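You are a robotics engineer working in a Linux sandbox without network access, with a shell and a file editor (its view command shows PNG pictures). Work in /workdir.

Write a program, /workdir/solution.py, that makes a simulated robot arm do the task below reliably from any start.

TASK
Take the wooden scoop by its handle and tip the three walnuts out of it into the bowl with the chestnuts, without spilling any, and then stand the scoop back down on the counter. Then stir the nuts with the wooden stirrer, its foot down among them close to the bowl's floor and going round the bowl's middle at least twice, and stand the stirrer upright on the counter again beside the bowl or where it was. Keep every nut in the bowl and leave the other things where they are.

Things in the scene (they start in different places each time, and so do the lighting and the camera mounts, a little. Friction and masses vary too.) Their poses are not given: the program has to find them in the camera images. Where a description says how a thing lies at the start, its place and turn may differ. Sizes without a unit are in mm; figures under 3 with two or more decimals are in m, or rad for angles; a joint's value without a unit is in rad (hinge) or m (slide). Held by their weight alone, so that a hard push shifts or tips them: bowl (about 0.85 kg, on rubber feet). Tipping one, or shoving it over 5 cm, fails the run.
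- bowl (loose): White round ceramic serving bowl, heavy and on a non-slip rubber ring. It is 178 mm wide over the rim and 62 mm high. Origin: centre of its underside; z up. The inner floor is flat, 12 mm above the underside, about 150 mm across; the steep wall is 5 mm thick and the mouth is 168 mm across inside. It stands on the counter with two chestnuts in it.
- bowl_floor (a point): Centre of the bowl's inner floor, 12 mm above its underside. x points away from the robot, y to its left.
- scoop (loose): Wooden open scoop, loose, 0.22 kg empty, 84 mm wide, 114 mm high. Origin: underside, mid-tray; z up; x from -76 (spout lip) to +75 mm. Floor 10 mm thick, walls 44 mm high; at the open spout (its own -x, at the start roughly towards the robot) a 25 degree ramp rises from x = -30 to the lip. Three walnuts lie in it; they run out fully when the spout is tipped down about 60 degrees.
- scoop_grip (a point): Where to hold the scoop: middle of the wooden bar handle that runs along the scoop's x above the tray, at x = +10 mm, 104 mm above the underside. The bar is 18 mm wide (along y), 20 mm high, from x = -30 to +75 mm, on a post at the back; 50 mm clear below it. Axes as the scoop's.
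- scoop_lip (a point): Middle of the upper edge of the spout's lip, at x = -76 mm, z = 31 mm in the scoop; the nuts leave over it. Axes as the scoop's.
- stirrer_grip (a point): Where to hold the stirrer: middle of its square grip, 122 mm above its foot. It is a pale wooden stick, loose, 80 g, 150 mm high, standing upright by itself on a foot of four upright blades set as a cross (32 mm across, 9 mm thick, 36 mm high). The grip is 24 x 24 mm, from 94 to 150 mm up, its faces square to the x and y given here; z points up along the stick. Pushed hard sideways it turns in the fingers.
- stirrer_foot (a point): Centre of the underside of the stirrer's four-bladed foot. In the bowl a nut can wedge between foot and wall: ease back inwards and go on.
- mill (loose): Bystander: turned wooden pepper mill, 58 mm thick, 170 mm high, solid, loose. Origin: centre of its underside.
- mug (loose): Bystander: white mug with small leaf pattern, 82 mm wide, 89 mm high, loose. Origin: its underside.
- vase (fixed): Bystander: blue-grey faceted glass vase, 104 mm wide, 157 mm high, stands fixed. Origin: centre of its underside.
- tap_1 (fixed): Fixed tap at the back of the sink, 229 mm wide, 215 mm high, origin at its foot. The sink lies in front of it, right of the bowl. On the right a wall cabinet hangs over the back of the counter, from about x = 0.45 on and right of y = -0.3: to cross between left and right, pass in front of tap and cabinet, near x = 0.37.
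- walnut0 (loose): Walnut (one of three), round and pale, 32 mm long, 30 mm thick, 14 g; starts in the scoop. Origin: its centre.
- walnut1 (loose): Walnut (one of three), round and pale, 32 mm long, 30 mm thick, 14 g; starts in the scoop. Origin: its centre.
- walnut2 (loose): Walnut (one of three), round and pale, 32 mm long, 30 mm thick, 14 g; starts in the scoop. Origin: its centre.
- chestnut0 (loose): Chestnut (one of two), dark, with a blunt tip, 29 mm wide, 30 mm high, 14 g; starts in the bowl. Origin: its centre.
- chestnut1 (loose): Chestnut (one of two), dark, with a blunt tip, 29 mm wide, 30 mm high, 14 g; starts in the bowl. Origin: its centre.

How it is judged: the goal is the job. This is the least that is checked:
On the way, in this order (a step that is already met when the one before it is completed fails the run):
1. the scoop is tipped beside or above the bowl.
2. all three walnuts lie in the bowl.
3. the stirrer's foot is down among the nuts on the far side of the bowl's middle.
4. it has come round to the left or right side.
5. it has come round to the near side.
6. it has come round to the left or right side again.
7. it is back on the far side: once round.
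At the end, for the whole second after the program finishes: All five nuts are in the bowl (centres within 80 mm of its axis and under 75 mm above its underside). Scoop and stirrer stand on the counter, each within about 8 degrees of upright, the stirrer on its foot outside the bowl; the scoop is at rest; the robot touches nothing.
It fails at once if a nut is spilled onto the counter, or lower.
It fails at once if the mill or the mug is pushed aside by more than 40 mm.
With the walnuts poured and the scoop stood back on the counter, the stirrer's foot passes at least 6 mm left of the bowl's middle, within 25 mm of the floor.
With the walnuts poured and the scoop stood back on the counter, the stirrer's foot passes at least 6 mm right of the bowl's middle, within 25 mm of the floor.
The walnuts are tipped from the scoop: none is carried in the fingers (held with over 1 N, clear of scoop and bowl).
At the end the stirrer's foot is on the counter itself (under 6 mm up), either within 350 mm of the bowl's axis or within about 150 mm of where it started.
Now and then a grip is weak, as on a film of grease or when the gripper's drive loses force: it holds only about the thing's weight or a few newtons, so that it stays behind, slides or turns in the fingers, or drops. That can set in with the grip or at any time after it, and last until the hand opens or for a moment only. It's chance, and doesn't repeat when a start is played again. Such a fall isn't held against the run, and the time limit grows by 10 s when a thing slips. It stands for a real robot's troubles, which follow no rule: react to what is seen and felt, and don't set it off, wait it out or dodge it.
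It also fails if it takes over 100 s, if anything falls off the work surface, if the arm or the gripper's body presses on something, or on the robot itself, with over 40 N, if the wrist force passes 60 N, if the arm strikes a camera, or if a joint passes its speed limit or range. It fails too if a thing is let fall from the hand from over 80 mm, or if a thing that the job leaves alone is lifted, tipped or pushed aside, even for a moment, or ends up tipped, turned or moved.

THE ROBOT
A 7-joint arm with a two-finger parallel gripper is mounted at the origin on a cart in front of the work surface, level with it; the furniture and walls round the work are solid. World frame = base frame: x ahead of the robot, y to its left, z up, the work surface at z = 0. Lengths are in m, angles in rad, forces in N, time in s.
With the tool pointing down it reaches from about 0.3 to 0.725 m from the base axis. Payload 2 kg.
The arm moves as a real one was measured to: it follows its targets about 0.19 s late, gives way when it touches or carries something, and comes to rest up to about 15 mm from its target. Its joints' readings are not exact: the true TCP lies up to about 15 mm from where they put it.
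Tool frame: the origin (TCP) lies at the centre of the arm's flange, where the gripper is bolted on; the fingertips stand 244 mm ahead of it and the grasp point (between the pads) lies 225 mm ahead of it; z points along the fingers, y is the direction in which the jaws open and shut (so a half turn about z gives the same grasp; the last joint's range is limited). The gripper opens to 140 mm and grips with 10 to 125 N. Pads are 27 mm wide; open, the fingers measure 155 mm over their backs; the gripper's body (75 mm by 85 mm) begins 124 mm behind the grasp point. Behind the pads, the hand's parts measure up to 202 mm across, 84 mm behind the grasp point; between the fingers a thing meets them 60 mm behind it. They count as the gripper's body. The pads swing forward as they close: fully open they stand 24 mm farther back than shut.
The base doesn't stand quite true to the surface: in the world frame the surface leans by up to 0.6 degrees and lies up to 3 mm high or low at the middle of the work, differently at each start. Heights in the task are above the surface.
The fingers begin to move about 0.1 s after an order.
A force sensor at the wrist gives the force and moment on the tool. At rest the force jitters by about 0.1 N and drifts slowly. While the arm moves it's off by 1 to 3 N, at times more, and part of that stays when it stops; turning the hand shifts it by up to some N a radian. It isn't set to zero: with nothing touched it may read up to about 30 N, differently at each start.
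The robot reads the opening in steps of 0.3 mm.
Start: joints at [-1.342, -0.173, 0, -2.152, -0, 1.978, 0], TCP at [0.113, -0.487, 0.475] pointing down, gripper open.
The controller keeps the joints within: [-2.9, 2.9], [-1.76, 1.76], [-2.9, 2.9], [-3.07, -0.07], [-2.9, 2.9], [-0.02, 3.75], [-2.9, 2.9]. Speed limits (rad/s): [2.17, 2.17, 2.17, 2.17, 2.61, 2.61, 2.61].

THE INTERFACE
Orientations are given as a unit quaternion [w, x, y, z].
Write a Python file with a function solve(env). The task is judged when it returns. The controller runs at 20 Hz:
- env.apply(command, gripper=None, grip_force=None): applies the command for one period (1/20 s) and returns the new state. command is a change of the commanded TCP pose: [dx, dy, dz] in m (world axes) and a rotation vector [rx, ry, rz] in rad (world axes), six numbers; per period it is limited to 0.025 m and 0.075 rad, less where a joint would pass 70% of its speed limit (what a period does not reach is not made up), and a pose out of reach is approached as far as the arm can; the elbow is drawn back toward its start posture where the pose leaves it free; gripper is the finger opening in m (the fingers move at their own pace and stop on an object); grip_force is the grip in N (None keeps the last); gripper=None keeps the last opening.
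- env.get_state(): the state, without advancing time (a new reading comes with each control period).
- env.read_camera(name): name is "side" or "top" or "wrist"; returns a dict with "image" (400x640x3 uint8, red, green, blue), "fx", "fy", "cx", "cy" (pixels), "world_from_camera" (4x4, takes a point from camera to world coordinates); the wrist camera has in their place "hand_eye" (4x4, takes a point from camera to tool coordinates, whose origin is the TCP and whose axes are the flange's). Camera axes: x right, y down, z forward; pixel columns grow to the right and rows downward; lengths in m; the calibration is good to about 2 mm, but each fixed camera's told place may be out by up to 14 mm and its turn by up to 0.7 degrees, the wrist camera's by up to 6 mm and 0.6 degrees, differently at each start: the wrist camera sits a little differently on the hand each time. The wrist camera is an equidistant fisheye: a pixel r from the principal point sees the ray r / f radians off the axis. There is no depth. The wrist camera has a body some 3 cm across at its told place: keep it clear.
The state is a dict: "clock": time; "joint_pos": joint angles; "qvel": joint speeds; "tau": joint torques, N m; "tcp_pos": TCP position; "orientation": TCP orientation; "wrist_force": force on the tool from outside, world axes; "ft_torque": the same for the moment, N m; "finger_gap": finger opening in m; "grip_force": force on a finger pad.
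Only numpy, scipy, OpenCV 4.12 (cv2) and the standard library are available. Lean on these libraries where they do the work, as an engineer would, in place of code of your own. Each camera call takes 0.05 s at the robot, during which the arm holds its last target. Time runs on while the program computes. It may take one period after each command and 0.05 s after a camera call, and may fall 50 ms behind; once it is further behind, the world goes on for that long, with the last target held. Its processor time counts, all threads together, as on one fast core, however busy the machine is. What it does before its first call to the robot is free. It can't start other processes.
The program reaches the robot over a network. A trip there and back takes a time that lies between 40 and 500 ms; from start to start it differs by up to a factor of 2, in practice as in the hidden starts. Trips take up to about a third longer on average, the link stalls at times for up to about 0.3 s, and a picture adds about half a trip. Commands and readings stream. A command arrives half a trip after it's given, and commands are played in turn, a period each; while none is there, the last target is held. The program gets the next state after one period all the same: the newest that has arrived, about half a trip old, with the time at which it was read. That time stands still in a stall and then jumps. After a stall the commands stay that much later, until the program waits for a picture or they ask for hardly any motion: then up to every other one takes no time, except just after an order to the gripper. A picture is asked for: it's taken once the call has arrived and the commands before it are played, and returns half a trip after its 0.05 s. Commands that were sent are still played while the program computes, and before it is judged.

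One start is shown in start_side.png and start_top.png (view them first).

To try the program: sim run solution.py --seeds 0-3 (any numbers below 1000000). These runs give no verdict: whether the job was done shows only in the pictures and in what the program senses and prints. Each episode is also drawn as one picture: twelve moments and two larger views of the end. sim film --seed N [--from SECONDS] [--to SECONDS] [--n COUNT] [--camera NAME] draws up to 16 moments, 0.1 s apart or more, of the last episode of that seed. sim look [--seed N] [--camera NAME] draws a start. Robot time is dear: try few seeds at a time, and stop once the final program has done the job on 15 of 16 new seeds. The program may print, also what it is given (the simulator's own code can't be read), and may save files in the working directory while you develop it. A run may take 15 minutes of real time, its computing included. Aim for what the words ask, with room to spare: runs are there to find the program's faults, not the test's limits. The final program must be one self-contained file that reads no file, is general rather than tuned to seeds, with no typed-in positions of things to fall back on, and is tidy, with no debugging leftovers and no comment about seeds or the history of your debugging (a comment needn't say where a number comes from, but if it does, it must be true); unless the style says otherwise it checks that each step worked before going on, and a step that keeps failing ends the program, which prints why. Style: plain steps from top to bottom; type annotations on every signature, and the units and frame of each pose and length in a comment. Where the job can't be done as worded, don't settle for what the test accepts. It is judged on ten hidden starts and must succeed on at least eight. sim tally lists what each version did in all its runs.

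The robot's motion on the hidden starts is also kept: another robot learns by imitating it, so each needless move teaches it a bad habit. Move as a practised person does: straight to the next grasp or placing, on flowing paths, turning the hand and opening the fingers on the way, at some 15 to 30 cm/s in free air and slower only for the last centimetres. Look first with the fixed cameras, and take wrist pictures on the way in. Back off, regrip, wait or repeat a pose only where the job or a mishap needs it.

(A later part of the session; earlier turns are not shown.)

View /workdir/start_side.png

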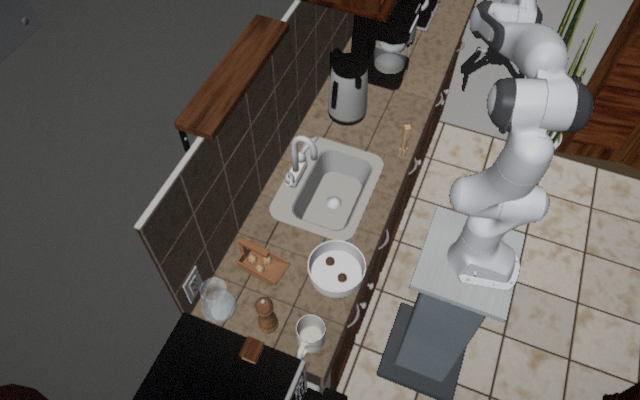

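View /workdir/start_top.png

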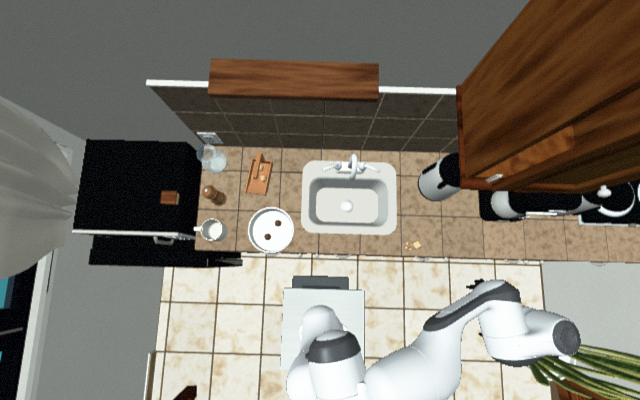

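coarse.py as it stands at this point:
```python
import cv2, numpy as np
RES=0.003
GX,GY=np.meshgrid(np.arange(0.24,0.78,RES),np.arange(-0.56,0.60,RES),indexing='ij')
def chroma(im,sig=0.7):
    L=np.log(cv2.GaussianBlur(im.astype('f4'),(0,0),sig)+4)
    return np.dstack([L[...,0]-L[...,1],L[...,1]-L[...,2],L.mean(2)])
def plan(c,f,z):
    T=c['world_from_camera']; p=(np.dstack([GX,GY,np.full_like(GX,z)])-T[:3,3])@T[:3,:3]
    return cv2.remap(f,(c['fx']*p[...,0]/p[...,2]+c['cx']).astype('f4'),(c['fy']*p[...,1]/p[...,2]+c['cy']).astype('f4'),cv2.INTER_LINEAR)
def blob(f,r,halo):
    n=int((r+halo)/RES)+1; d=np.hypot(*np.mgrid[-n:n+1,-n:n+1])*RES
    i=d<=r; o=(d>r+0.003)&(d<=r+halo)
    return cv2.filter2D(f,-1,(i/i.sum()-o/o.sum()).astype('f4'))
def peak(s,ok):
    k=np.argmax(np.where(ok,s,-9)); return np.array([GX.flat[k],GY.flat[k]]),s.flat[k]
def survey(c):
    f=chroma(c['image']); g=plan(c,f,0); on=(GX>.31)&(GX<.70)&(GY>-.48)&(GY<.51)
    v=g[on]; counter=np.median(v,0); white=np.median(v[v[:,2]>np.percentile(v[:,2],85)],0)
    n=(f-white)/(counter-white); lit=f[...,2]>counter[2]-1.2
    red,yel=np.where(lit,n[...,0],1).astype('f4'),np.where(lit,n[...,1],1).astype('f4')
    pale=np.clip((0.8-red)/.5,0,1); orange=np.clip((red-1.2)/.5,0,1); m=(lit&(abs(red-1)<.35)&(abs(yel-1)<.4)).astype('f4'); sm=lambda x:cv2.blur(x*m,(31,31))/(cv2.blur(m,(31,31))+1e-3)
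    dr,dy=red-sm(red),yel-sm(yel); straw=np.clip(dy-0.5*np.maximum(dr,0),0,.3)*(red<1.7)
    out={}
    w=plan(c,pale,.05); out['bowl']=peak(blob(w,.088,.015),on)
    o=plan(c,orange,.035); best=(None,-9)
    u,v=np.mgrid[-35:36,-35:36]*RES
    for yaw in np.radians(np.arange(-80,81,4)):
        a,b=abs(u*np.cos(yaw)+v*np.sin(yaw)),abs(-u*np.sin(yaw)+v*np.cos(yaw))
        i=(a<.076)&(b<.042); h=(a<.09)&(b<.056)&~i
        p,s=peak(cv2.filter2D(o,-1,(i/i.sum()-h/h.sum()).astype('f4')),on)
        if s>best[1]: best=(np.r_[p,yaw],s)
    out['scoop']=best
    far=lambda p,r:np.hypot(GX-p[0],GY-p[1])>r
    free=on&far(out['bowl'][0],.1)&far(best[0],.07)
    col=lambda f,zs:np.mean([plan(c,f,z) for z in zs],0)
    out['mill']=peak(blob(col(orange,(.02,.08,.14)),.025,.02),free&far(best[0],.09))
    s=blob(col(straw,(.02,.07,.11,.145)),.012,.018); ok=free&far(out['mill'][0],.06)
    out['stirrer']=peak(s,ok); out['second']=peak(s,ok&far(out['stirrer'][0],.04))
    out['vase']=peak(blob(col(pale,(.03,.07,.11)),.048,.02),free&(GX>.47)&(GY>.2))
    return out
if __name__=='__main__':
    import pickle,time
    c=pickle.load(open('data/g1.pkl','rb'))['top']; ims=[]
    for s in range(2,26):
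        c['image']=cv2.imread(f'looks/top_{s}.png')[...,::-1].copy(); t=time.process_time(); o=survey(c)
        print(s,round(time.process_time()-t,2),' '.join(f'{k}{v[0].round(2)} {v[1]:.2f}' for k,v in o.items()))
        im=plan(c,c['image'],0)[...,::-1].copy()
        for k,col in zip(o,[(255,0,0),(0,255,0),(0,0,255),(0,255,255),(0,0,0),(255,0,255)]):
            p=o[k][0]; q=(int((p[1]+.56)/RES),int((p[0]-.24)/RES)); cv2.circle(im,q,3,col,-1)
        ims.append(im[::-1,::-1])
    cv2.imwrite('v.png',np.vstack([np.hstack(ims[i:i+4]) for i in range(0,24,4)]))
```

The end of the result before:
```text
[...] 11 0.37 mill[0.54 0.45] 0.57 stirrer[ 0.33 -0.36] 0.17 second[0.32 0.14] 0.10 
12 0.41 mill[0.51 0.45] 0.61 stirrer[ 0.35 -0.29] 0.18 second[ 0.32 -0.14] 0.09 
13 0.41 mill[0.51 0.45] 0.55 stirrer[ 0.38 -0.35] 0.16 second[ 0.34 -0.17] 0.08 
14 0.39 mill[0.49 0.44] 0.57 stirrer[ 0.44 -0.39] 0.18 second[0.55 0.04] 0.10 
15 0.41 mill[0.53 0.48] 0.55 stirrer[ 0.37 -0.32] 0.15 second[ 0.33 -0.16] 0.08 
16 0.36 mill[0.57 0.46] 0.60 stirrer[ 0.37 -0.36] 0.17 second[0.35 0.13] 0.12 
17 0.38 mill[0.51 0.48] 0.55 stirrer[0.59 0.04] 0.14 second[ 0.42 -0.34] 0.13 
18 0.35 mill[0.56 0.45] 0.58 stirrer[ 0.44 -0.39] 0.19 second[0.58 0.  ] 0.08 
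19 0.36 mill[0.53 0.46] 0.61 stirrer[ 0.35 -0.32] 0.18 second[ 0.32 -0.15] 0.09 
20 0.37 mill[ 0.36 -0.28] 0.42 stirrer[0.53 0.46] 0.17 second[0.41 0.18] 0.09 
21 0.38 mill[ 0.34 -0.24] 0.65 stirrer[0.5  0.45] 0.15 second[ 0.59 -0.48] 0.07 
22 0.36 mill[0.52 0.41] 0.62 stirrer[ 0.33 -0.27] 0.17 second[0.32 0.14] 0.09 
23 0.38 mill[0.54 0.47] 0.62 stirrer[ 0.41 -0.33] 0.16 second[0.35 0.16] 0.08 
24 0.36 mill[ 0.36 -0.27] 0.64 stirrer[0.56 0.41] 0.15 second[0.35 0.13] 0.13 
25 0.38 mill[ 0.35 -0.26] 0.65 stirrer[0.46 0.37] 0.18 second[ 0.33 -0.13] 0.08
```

```bash
cd /workdir; python3 - <<'E'
s=open('coarse.py').read()
s=s.replace("straw=np.clip(dy-0.5*np.maximum(dr,0),0,.3)*(red<1.7)","straw=np.clip(dy-0.5*np.maximum(dr,0)-.05,0,.3)*(red<1.7)*(red>.6); cap=straw*np.clip((f[...,2]-sm(f[...,2]))/.2,0,1)")
s=s.replace("s=blob(col(straw,(.02,.07,.11,.145)),.012,.018)","s=np.sqrt(blob(col(straw,(.02,.07,.11,.145)),.012,.018).clip(0)*blob(plan(c,cap,.15),.012,.018).clip(0))")
open('coarse.py','w').write(s)
E
python3 coarse.py | sed 's/bowl.*mill/mill/;s/vase.*//'
```

```text
2 0.46 mill[ 0.36 -0.26] 0.64 stirrer[0.54 0.47] 0.22 second[ 0.63 -0.46] 0.07 
3 0.43 mill[ 0.38 -0.33] 0.64 stirrer[0.47 0.45] 0.23 second[ 0.62 -0.48] 0.09 
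4 0.38 mill[0.51 0.44] 0.59 stirrer[ 0.36 -0.35] 0.22 second[ 0.6  -0.47] 0.11 
5 0.41 mill[ 0.34 -0.24] 0.65 stirrer[0.57 0.39] 0.22 second[ 0.62 -0.48] 0.06 
6 0.41 mill[ 0.36 -0.27] 0.64 stirrer[0.56 0.49] 0.19 second[ 0.6  -0.45] 0.10 
7 0.4 mill[0.51 0.47] 0.54 stirrer[ 0.45 -0.31] 0.22 second[ 0.63 -0.46] 0.07 
8 0.39 mill[ 0.35 -0.26] 0.64 stirrer[0.53 0.42] 0.14 second[ 0.62 -0.48] 0.07 
9 0.42 mill[ 0.34 -0.28] 0.64 stirrer[0.5  0.45] 0.22 second[0.68 0.51] 0.07 
10 0.41 mill[0.54 0.45] 0.50 stirrer[ 0.41 -0.31] 0.21 second[ 0.63 -0.48] 0.14 
11 0.43 mill[0.54 0.45] 0.57 stirrer[ 0.33 -0.36] 0.22 second[ 0.59 -0.48] 0.07 
12 0.41 mill[0.51 0.45] 0.61 stirrer[ 0.35 -0.29] 0.21 second[ 0.59 -0.48] 0.08 
13 0.39 mill[0.51 0.45] 0.55 stirrer[ 0.38 -0.35] 0.21 second[ 0.63 -0.48] 0.11 
14 0.38 mill[0.49 0.44] 0.57 stirrer[ 0.44 -0.39] 0.22 second[ 0.61 -0.48] 0.06 
15 0.36 mill[0.53 0.48] 0.55 stirrer[ 0.37 -0.32] 0.20 second[0.69 0.01] 0.07 
16 0.38 mill[0.57 0.46] 0.60 stirrer[ 0.37 -0.36] 0.22 second[ 0.62 -0.48] 0.06 
17 0.37 mill[0.51 0.48] 0.55 stirrer[ 0.42 -0.34] 0.20 second[ 0.32 -0.29] 0.06 
18 0.41 mill[0.56 0.45] 0.58 stirrer[ 0.44 -0.39] 0.21 second[ 0.62 -0.48] 0.05 
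19 0.45 mill[0.53 0.46] 0.61 stirrer[ 0.35 -0.32] 0.16 second[ 0.62 -0.48] 0.10 
20 0.39 mill[ 0.36 -0.28] 0.42 stirrer[0.53 0.45] 0.21 second[0.51 0.42] 0.06 
21 0.37 mill[ 0.34 -0.24] 0.65 stirrer[0.5  0.45] 0.20 second[ 0.58 -0.48] 0.10 
22 0.37 mill[0.52 0.41] 0.62 stirrer[ 0.33 -0.27] 0.23 second[ 0.58 -0.47] 0.10 
23 0.39 mill[0.54 0.47] 0.62 stirrer[ 0.41 -0.33] 0.21 second[ 0.6  -0.45] 0.07 
24 0.39 mill[ 0.36 -0.27] 0.64 stirrer[0.56 0.41] 0.22 second[ 0.62 -0.48] 0.06 
25 0.41 mill[ 0.35 -0.26] 0.65 stirrer[0.46 0.37] 0.23 second[ 0.61 -0.45] 0.06
```

```bash
cd /workdir; cat > explore.py <<'E'
import numpy as np, cv2, pickle, os
from scipy.spatial.transform import Rotation as Rot
E
sed -n '2,/^if __name__/p' coarse.py | head -n -1 >> explore.py
cat >> explore.py <<'E'
TOOL=np.diag([1.,-1,-1,1]); TOOL[2,3]=.225
def pose(p,yaw=0,tip=0):
    T=np.eye(4); T[:3,:3]=Rot.from_euler('ZY',[yaw,-tip]).as_matrix(); T[:3,3]=p; return T
class Arm:
    def __init__(s,env):
        s.env=env; s.st=env.get_state(); s.cmd=s.hand(); s.log=[]; s.pics=[]
    def hand(s):
        T=np.eye(4); T[:3,:3]=Rot.from_quat(np.roll(s.st['orientation'],-1)).as_matrix(); T[:3,3]=s.st['tcp_pos']; return T@np.linalg.inv(TOOL)
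    def step(s,T,g=None):
        a,b=s.cmd@TOOL,T@TOOL
        s.st=s.env.apply(np.r_[b[:3,3]-a[:3,3],Rot.from_matrix(b[:3,:3]@a[:3,:3].T).as_rotvec()],g); s.cmd=T; s.log.append((T,s.hand(),s.st))
    def move(s,ws,g=None):
        R0=s.cmd[:3,:3]; v=lambda T:np.r_[T[:3,3],Rot.from_matrix(R0.T@T[:3,:3]).as_rotvec()]
        k=[v(s.cmd)]; t=[0]
        for T,sp in ws:
            k.append(v(T)); d=k[-1]-k[-2]; t.append(t[-1]+max(np.linalg.norm(d[:3])/sp,np.linalg.norm(d[3:])/.8,.05))
        w=np.hanning(12)[1:-1]; w/=w.sum(); ts=np.arange(-9,t[-1]*20+10)/20
        P=np.array([np.convolve(np.interp(ts,t,c),w,'valid') for c in np.array(k).T]).T
        for p in P[1:]:
            T=np.eye(4); T[:3,3]=p[:3]; T[:3,:3]=R0@Rot.from_rotvec(p[3:]).as_matrix(); s.step(T,g)
    def wait(s,n,g=None):
        for _ in range(n): s.step(s.cmd,g)
    def pic(s,name):
        c=s.env.read_camera('wrist'); s.st=s.env.get_state(); c.update(hand=s.hand(),st=s.st,name=name); s.pics.append(c)
        print(name,s.st['clock'],((s.hand()-s.cmd)[:3,3]*1000).round(1),np.degrees(Rot.from_matrix(s.hand()[:3,:3]@s.cmd[:3,:3].T).as_rotvec()).round(2))
def solve(env):
    top=env.read_camera('top'); o=survey(top); print(o); a=Arm(env)
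    sc=o['scoop'][0]; b=o['bowl'][0]; st=o['stirrer'][0]
    S=pose([*sc[:2],0],sc[2]); H=S@pose([-.04,0,.17])
    a.move([(pose([.33,-.22,.25],-.8),.3),(pose([.45,.1,.22],(sc[2]-.1)*.7),.3),(H,.25)],.06)
    a.pic('scoop0'); a.wait(20); a.pic('scoop')
    a.move([(S@pose([0,0,.15]),.1)]); a.wait(20); a.pic('scoop2')
    a.move([(pose([b[0]+.07,b[1]-.07,.2],-.7),.2)]); a.wait(20); a.pic('bowl')
    yaw=np.arctan2(st[1],st[0])
    a.move([(pose([.4,(b[1]+st[1])/2,.24],(yaw-.7)/2),.25),(pose([*st,.21],yaw)@pose([-.0,0,0]),.25)]); a.wait(20); a.pic('stir')
    a.wait(20,.024); a.pic('stir24');a.wait(14,.0); a.pic('stir0')
    i=0
    while os.path.exists(f"data/e{i}.pkl"): i+=1
    pickle.dump((top,o,a.log,a.pics),open(f"data/e{i}.pkl","wb")); print(i)
E
sim run explore.py --seeds 5-7; ls pics
```

```text
seed 5: ran (16.95 s, 0.18 s of it while the program computed)
  peaks (forces smoothed over 0.04 s; joint_speed as a share of its limit): {'wrist_N': 1.74, 'joint_speed': 0.37}
  printed:
    {'bowl': (array([0.381, 0.289]), np.float32(0.75904995)), 'scoop': (array([ 0.573     ,  0.229     , -0.48869219]), np.float32(0.6745249)), 'mill': (array([ 0.321, -0.254]), np.float32(0.6447372)), 'stirrer': (array([0.567, 0.376]), np.float32(0.22830592)), 'second': (array([0.537, 0.349]), np.float32(0.032599837)), 'vase': (array([0.633, 0.445]), np.float32(0.5925953))}
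    scoop0 4.1417 [-8.  -1.7 -0.5] [0.58 0.54 0.73]
    scoop 5.375 [ 0.6 -4.7 -4. ] [-0.63  0.05  0.41]
    scoop2 7.5167 [-3.8 -6.9 -0.7] [-1.09  0.3  -0.41]
    bowl 10.0167 [ 9.4 -1.4 -1.8] [-0.38 -0.58  0.97]
    stir 13.35 [ 1.2  0.9 -1.4] [ 0.93 -0.55 -0.75]
    stir24 14.5833 [ 2.3 -0.6 -1.5] [ 0.56 -0.8  -0.67]
    stir0 15.6 [ 2.9 -1.4 -1.5] [ 0.38 -0.92 -0.62]
    0
seed 6: ran (17.55 s, 0.18 s of it while the program computed)
  peaks (forces smoothed over 0.04 s; joint_speed as a share of its limit): {'wrist_N': 2.82, 'joint_speed': 0.36}
  printed:
    {'bowl': (array([0.381, 0.256]), np.float32(0.80459195)), 'scoop': (array([ 0.603     ,  0.265     , -0.27925268]), np.float32(0.7029781)), 'mill': (array([ 0.339, -0.308]), np.float32(0.64468944)), 'stirrer': (array([0.522, 0.472]), np.float32(0.21002991)), 'second': (array([0.657, 0.346]), np.float32(0.06022769)), 'vase': (array([0.621, 0.424]), np.float32(0.63475585))}
    scoop0 4.3833 [-3.9  1.2 -2.1] [ 1.24 -0.28  0.72]
    scoop 5.5917 [ 5.8 -1.6 -5.8] [-0.16 -0.91 -0.05]
    scoop2 7.7167 [ 2.4 -4.  -1.8] [-0.4  -0.96 -0.42]
    bowl 10.3 [ 5.1 -4.2 -0.8] [-0.91  0.3   0.99]
    stir 13.875 [ 2.7 -1.3 -1.1] [ 0.55 -0.76 -0.65]
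    stir24 15.2833 [ 4.6 -3.  -1.3] [ 0.11 -1.16 -0.55]
    stir0 16.1833 [ 4.6 -2.9 -1.4] [ 0.1  -1.15 -0.55]
    1
seed 7: stopped at 13.11 s: the arm or the gripper's body pressed on something with over 40 N (arm wrist2 on cabinet_2_c1) (13.11 s, 0.17 s of it while the program computed)
  peaks (forces smoothed over 0.04 s; joint_speed as a share of its limit): {'wrist_N': 6.41, 'joint_speed': 0.39}
  printed:
    {'bowl': (array([0.399, 0.262]), np.float32(0.8432272)), 'scoop': (array([0.606     , 0.196     , 0.13962634]), np.float32(0.7806954)), 'mill': (array([0.483, 0.418]), np.float32(0.5977013)), 'stirrer': (array([ 0.423, -0.341]), np.float32(0.22486228)), 'second': (array([ 0.645, -0.35 ]), np.float32(0.03231433)), 'vase': (array([0.636, 0.391]), np.float32(0.6531515))}
    scoop0 4.0917 [-7.5 -1.2 -1.4] [0.78 0.48 0.44]
    scoop 5.3417 [ 0.3 -3.6 -3.5] [-0.39  0.    0.36]
    scoop2 7.5083 [-0.8 -5.1 -1.1] [-0.76 -0.36 -0.42]
    bowl 10.25 [ 9.9 -2.1 -2.3] [-0.54 -0.58  1.01]
seed 5 drawn, picture: /workdir/pics/film_5_5.png
seed 6 drawn, picture: /workdir/pics/film_5_6.png
seed 7 drawn, picture: /workdir/pics/film_5_7.png
3 run
film_5_5.png
film_5_6.png
film_5_7.png
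look_1.png
look_10.png
look_11.png
look_12.png
look_13.png
look_14.png
look_15.png
look_16.png
look_17.png
look_18.png
look_19.png
look_2.png
look_20.png
look_21.png
look_22.png
look_23.png
look_24.png
look_25.png
look_26.png
look_27.png
look_28.png
look_29.png
look_3.png
look_30.png
look_31.png
look_32.png
look_33.png
look_34.png
look_35.png
look_36.png
look_37.png
look_38.png
look_39.png
look_4.png
look_40.png
look_41.png
look_42.png
look_43.png
look_44.png
look_45.png
look_46.png
look_47.png
look_48.png
look_49.png
look_5.png
look_50.png
look_6.png
look_7.png
look_8.png
look_9.png
```

```bash
cd /workdir; rm pics/look*; ls data; python3 -c "
import pickle,cv2,numpy as np
cols=[]
for i in (0,1):
    top,o,log,pics=pickle.load(open(f'data/e{i}.pkl','rb'))
    cols+=[p['image'] for p in pics if p['name']!='scoop0']
cv2.imwrite('v.png',np.vstack([np.hstack(cols[i:i+3]) for i in range(0,12,3)])[...,::-1])
top,o,log,pics=pickle.load(open(f'data/e0.pkl','rb'))
np.set_printoptions(suppress=True,linewidth=200)
for c,h,s in log[::4]: print(round(s['clock'],2),(c[:3,3]*1e3).round(),((h-c)[:3,3]*1e3).round(1),s['wrist_force'].round(1),s['ft_torque'].round(2),round(s['finger_gap'],4))
"; python3 -c "import matplotlib"
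```

View /workdir/v.png

```text
e0.pkl
e1.pkl
g0.pkl
g1.pkl
0.39 [ 114. -487.  251.] [-0.1 -0.2  0. ] [  3.  -16.2  -3.2] [-1.09 -0.1  -0.55] 0.14
0.58 [ 124. -475.  251.] [-10.1 -12.5   0. ] [  3.4 -16.6  -3.4] [-1.1  -0.1  -0.56] 0.1359
0.78 [ 156. -435.  251.] [-39.8 -51.7   0. ] [  2.2 -17.1  -3.7] [-1.21 -0.01 -0.58] 0.0863
0.98 [ 194. -388.  251.] [-56.8 -81.4  -2.5] [ -0.3 -16.1  -2.1] [-1.27  0.   -0.54] 0.06
1.16 [ 232. -342.  250.] [-58.5 -92.7  -2.7] [  2.6 -16.7  -0.9] [-1.2  -0.15 -0.49] 0.06
1.38 [ 269. -295.  250.] [-49.5 -84.7  -0.6] [  4.5 -17.9  -3. ] [-1.14 -0.17 -0.41] 0.06
1.57 [ 307. -248.  250.] [-52.8 -86.7   0.1] [  3.8 -16.4  -4.1] [-1.16 -0.13 -0.36] 0.06
1.78 [ 337. -197.  248.] [-43.  -85.3   2.1] [  1.5 -18.4  -3.1] [-1.13 -0.17 -0.28] 0.06
1.98 [ 359. -142.  243.] [-33.3 -96.9   6.2] [  2.8 -18.9  -1.6] [-1.24 -0.19 -0.24] 0.06
2.18 [380. -86. 237.] [-25.5 -98.8   7.5] [  3.8 -17.   -3. ] [-1.11 -0.26 -0.17] 0.06
2.38 [401. -30. 232.] [ -29.  -105.1    8.6] [  1.6 -17.5  -1.9] [-1.25 -0.18 -0.15] 0.06
2.58 [422.  26. 227.] [ -34.9 -105.8    9.7] [  4.5 -17.   -1.7] [-1.18 -0.26 -0.08] 0.06
2.79 [443.  81. 221.] [ -45.4 -111.    11.4] [  3.6 -17.3  -2.6] [-1.22 -0.16 -0.03] 0.06
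2.96 [467. 128. 210.] [ -53.9 -113.    18.3] [  4.2 -18.2  -2.6] [-1.19 -0.21 -0.01] 0.06
3.19 [491. 169. 197.] [-54.8 -87.8  26.4] [  3.2 -18.3  -1. ] [-1.15 -0.18  0.05] 0.06
3.38 [515. 210. 183.] [-58.4 -85.8  31.8] [  2.3 -16.7  -1.6] [-1.18 -0.18  0.04] 0.06
3.59 [534. 241. 172.] [-52.3 -76.6  29. ] [  1.2 -16.7  -3.5] [-1.22 -0.19  0.04] 0.06
3.79 [538. 248. 170.] [-32.9 -43.4  18.3] [  3.9 -18.2  -3.9] [-1.18 -0.26  0.01] 0.06
4.29 [538. 248. 170.] [-5.1 -0.9 -2.1] [  2.7 -17.4  -3.3] [-1.24 -0.26  0.03] 0.06
4.47 [538. 248. 170.] [-3.6 -1.1 -1.4] [  2.7 -16.7  -2.7] [-1.21 -0.26  0.01] 0.06
4.69 [538. 248. 170.] [-2.4 -1.9 -2. ] [  3.1 -17.   -2.8] [-1.22 -0.26  0.01] 0.06
4.89 [538. 248. 170.] [-1.6 -2.7 -2.8] [  2.4 -17.   -3.6] [-1.22 -0.25  0.01] 0.06
5.08 [538. 248. 170.] [-0.7 -3.5 -3.3] [  2.7 -16.4  -3.1] [-1.19 -0.23  0.01] 0.06
5.54 [539. 247. 169.] [-0.1 -4.2 -3.6] [  3.1 -17.3  -3.2] [-1.2  -0.24 -0.01] 0.06
5.72 [548. 242. 164.] [-9.   0.5  1.5] [  3.3 -16.8  -3.3] [-1.2  -0.24 -0.  ] 0.06
5.94 [563. 234. 156.] [-21.8   4.6   9.8] [  1.7 -16.6  -3.3] [-1.15 -0.18 -0.01] 0.06
6.14 [572. 230. 151.] [-23.2   1.2  12.3] [  2.4 -16.6  -3.3] [-1.18 -0.19 -0.  ] 0.06
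6.34 [573. 229. 150.] [-12.3  -6.3   5.4] [  3.1 -17.7  -3.5] [-1.19 -0.27  0.  ] 0.06
6.53 [573. 229. 150.] [-5.9 -9.2 -0. ] [  3.6 -17.5  -3.9] [-1.2 -0.3 -0. ] 0.06
6.73 [573. 229. 150.] [-4.4 -7.9 -0.6] [  2.8 -17.6  -2.9] [-1.19 -0.26  0.01] 0.06
6.94 [573. 229. 150.] [-4.1 -6.7 -0.2] [  2.8 -17.3  -3.3] [-1.18 -0.24 -0.  ] 0.06
7.14 [573. 229. 150.] [-3.9 -7.  -0.5] [  2.6 -17.5  -3.4] [-1.2  -0.24 -0.  ] 0.06
7.57 [573. 229. 150.] [-3.6 -6.9 -0.8] [  2.6 -17.5  -3.3] [-1.21 -0.23  0.  ] 0.06
7.76 [563. 228. 154.] [ 6.2 -5.9 -4.8] [  2.7 -17.3  -3.5] [-1.21 -0.23 -0.  ] 0.06
7.97 [531. 226. 167.] [ 37.4  -2.6 -17.9] [  3.  -17.2  -3.5] [-1.22 -0.24  0.  ] 0.06
8.1 [495. 223. 182.] [ 71.6   2.6 -31.6] [  3.8 -16.9  -3.6] [-1.15 -0.37  0.01] 0.06
8.38 [462. 220. 195.] [ 72.5   7.5 -29.2] [  2.7 -17.7  -4.2] [-1.21 -0.15 -0.05] 0.06
8.57 [451. 219. 200.] [ 58.9   6.9 -21.2] [  5.  -15.3  -3.2] [-1.19 -0.25 -0.08] 0.06
8.74 [451. 219. 200.] [ 35.1   5.3 -11.3] [  4.5 -17.2  -3.1] [-1.18 -0.14 -0.11] 0.06
8.97 [451. 219. 200.] [13.8  2.  -1.3] [  2.1 -17.4  -2.7] [-1.18 -0.1  -0.16] 0.06
9.17 [451. 219. 200.] [10.2 -1.  -1. ] [  2.8 -16.4  -2.2] [-1.14 -0.19 -0.16] 0.06
9.28 [451. 219. 200.] [ 9.9 -2.1 -1.8] [  2.9 -16.9  -3. ] [-1.15 -0.2  -0.16] 0.06
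9.55 [451. 219. 200.] [ 9.6 -1.9 -1.9] [  2.8 -16.9  -2.8] [-1.16 -0.19 -0.17] 0.06
10.12 [451. 220. 200.] [ 9.6 -1.9 -2. ] [  3.2 -16.9  -2.8] [-1.17 -0.2  -0.17] 0.06
10.31 [445. 231. 204.] [ 14.9 -13.6  -6.2] [  3.1 -17.   -2.9] [-1.18 -0.21 -0.17] 0.06
10.52 [434. 258. 214.] [ 24.4 -35.2 -15.4] [  2.  -17.2  -3.4] [-1.25 -0.21 -0.15] 0.06
10.71 [421. 286. 224.] [ 28.  -45.3 -22.5] [  2.6 -17.   -3.6] [-1.27 -0.23 -0.08] 0.06
10.92 [409. 314. 233.] [ 25.3 -43.8 -21.6] [  1.7 -17.   -2. ] [-1.21 -0.18  0.04] 0.06
11.11 [419. 335. 236.] [  3.2 -38.5 -13.4] [  3.4 -16.3  -3.1] [-1.21 -0.2   0.14] 0.06
11.31 [456. 347. 230.] [-43.4 -26.2   4.7] [  1.3 -15.4  -3.8] [-1.2  -0.08  0.25] 0.06
11.52 [498. 358. 222.] [-69.1 -19.5  16. ] [  1.7 -17.   -2.9] [-1.27 -0.1   0.36] 0.06
11.71 [539. 369. 215.] [-74.4 -19.5  16.9] [  2.4 -19.6  -2.1] [-1.34 -0.22  0.47] 0.06
11.92 [564. 375. 211.] [-56.4 -15.2  11.4] [  3.4 -19.5  -2. ] [-1.32 -0.32  0.56] 0.06
12.11 [567. 376. 210.] [-24.3  -6.3   4. ] [  5.4 -17.8  -2.4] [-1.33 -0.45  0.66] 0.06
12.32 [567. 376. 210.] [-4.1  0.3 -2.8] [  2.5 -17.7  -3.3] [-1.3  -0.42  0.69] 0.06
12.52 [567. 376. 210.] [-0.5  2.4 -3.1] [  2.8 -18.6  -3.5] [-1.31 -0.38  0.67] 0.06
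12.72 [567. 376. 210.] [ 0.2  2.4 -1.2] [  2.7 -18.5  -2.8] [-1.33 -0.34  0.69] 0.06
12.89 [567. 376. 210.] [ 0.7  1.7 -1.2] [  2.7 -18.6  -3.1] [-1.32 -0.34  0.68] 0.06
13.12 [567. 376. 210.] [ 1.   1.3 -1.3] [  2.6 -18.5  -3.4] [-1.33 -0.34  0.68] 0.06
13.55 [567. 376. 210.] [ 1.3  0.8 -1.4] [  2.7 -18.6  -3.4] [-1.33 -0.35  0.68] 0.06
13.74 [567. 376. 210.] [ 1.5  0.5 -1.4] [  2.9 -19.   -3.3] [-1.33 -0.36  0.68] 0.024
13.95 [567. 376. 210.] [ 1.7  0.2 -1.5] [  3.  -18.8  -3.3] [-1.33 -0.36  0.67] 0.024
14.15 [567. 376. 210.] [ 1.9 -0.1 -1.5] [  2.7 -18.8  -3.1] [-1.32 -0.35  0.67] 0.024
14.35 [567. 376. 210.] [ 2.1 -0.4 -1.5] [  2.9 -18.5  -3.6] [-1.31 -0.35  0.66] 0.024
14.78 [567. 376. 210.] [ 2.4 -0.7 -1.5] [  2.6 -18.6  -3.3] [-1.31 -0.34  0.67] 0.024
14.97 [567. 376. 210.] [ 2.5 -0.9 -1.5] [  2.8 -18.4  -3.1] [-1.31 -0.32  0.67] 0.0
15.18 [567. 376. 210.] [ 2.6 -1.1 -1.5] [  2.7 -18.5  -3.1] [-1.3  -0.33  0.68] 0.0
Traceback (most recent call last):
  File "<string>", line 1, in <module>
    import matplotlib
ModuleNotFoundError: No module named 'matplotlib'
```

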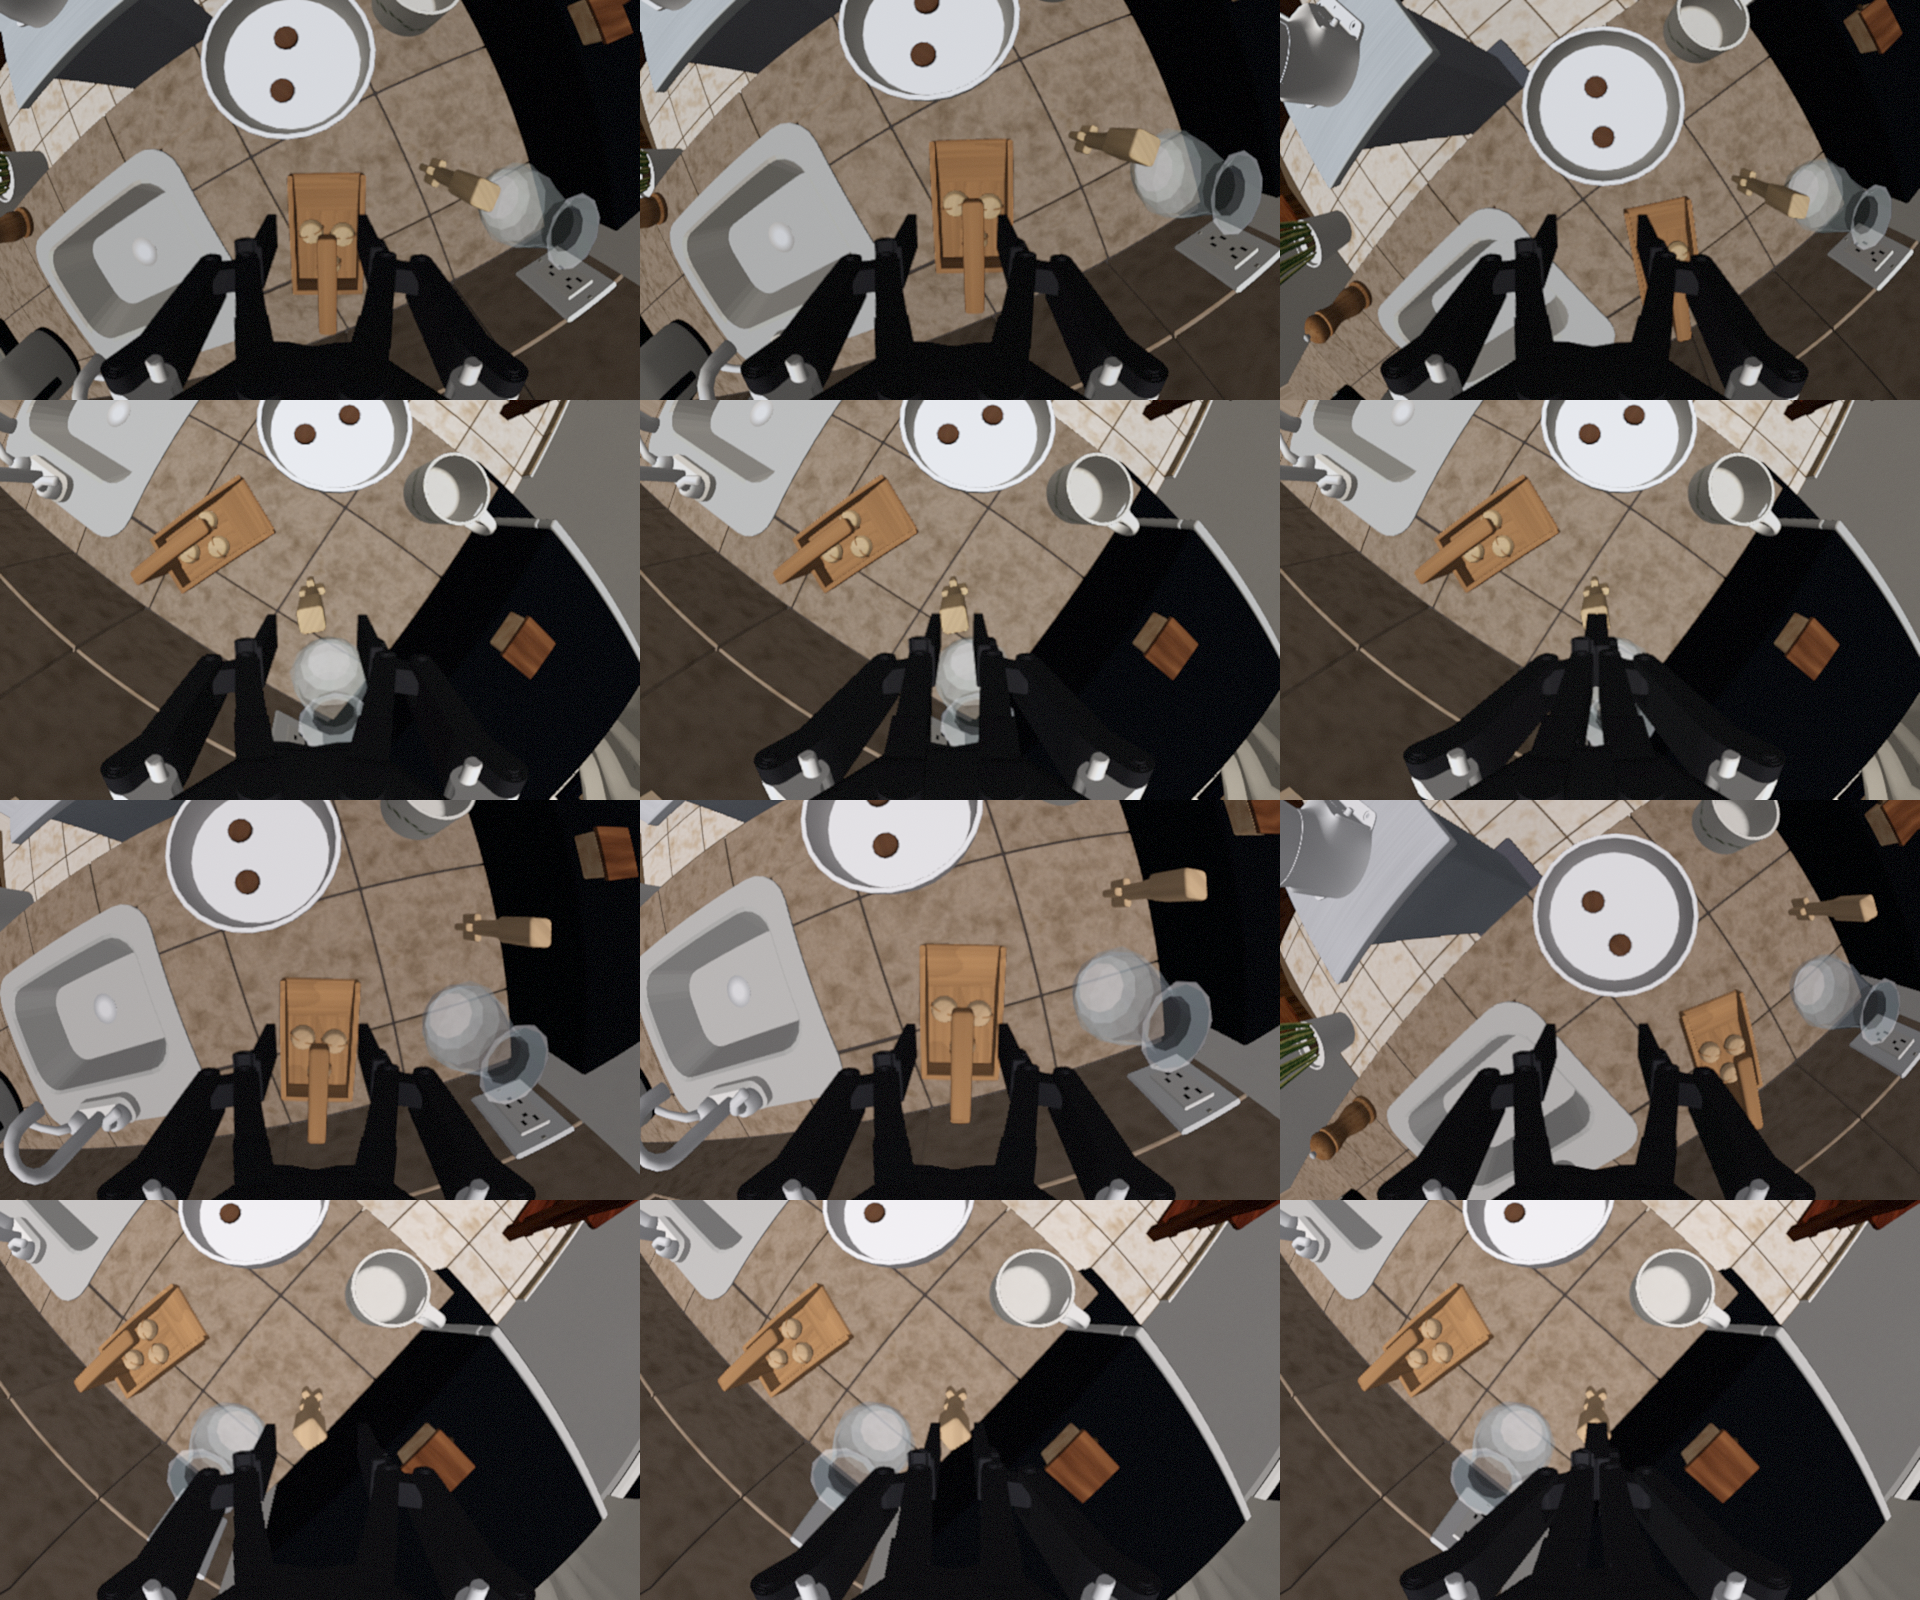

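```bash
cd /workdir; python3 -c "
import pickle,cv2,numpy as np
from coarse import chroma
P=[{p['name']:p for p in pickle.load(open(f'data/e{i}.pkl','rb'))[3]} for i in (0,1)]
z=lambda im,x,y,w,h,f:cv2.resize(im[y:y+h,x:x+w],None,fx=f,fy=f,interpolation=cv2.INTER_CUBIC)
r1=np.hstack([z(P[0]['stir']['image'],120,60,160,150,4),z(P[0]['scoop2']['image'],410,90,160,150,4),z(P[1]['scoop2']['image'],440,20,160,150,4)])
r2=np.hstack([z(P[0]['stir']['image'],260,150,107,100,6)[:,:640],z(P[1]['stir']['image'],260,160,107,100,6)[:,:640],z(P[0]['scoop2']['image'],230,125,214,200,3)[:,:640]])
f=chroma(P[0]['scoop']['image'],.8); g=lambda x:cv2.cvtColor(np.clip(x*400,0,255).astype('u1'),8)
r3=np.hstack([g(f[...,0]),g(f[...,1]),g(f[...,1]-f[...,0]+.2)])
cv2.imwrite('v.png',np.vstack([r1,r2,r3])[...,::-1])
"
for s in $(seq 0 15); do p=$(sim look --seed $s --camera wrist | awk '{print $2}'); mv $p looks/wrist_$s.png; done
python3 -c "
import cv2,numpy as np
ims=[np.hstack([cv2.resize(cv2.imread(f'looks/wrist_{s}.png')[215:300,x:x+60],None,fx=4,fy=4,interpolation=cv2.INTER_CUBIC) for x in (175,400)]) for s in range(16)]
cv2.imwrite('v2.png',np.vstack([np.hstack(ims[i:i+4]) for i in range(0,16,4)]))"
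```

View /workdir/v.png

View /workdir/v2.png

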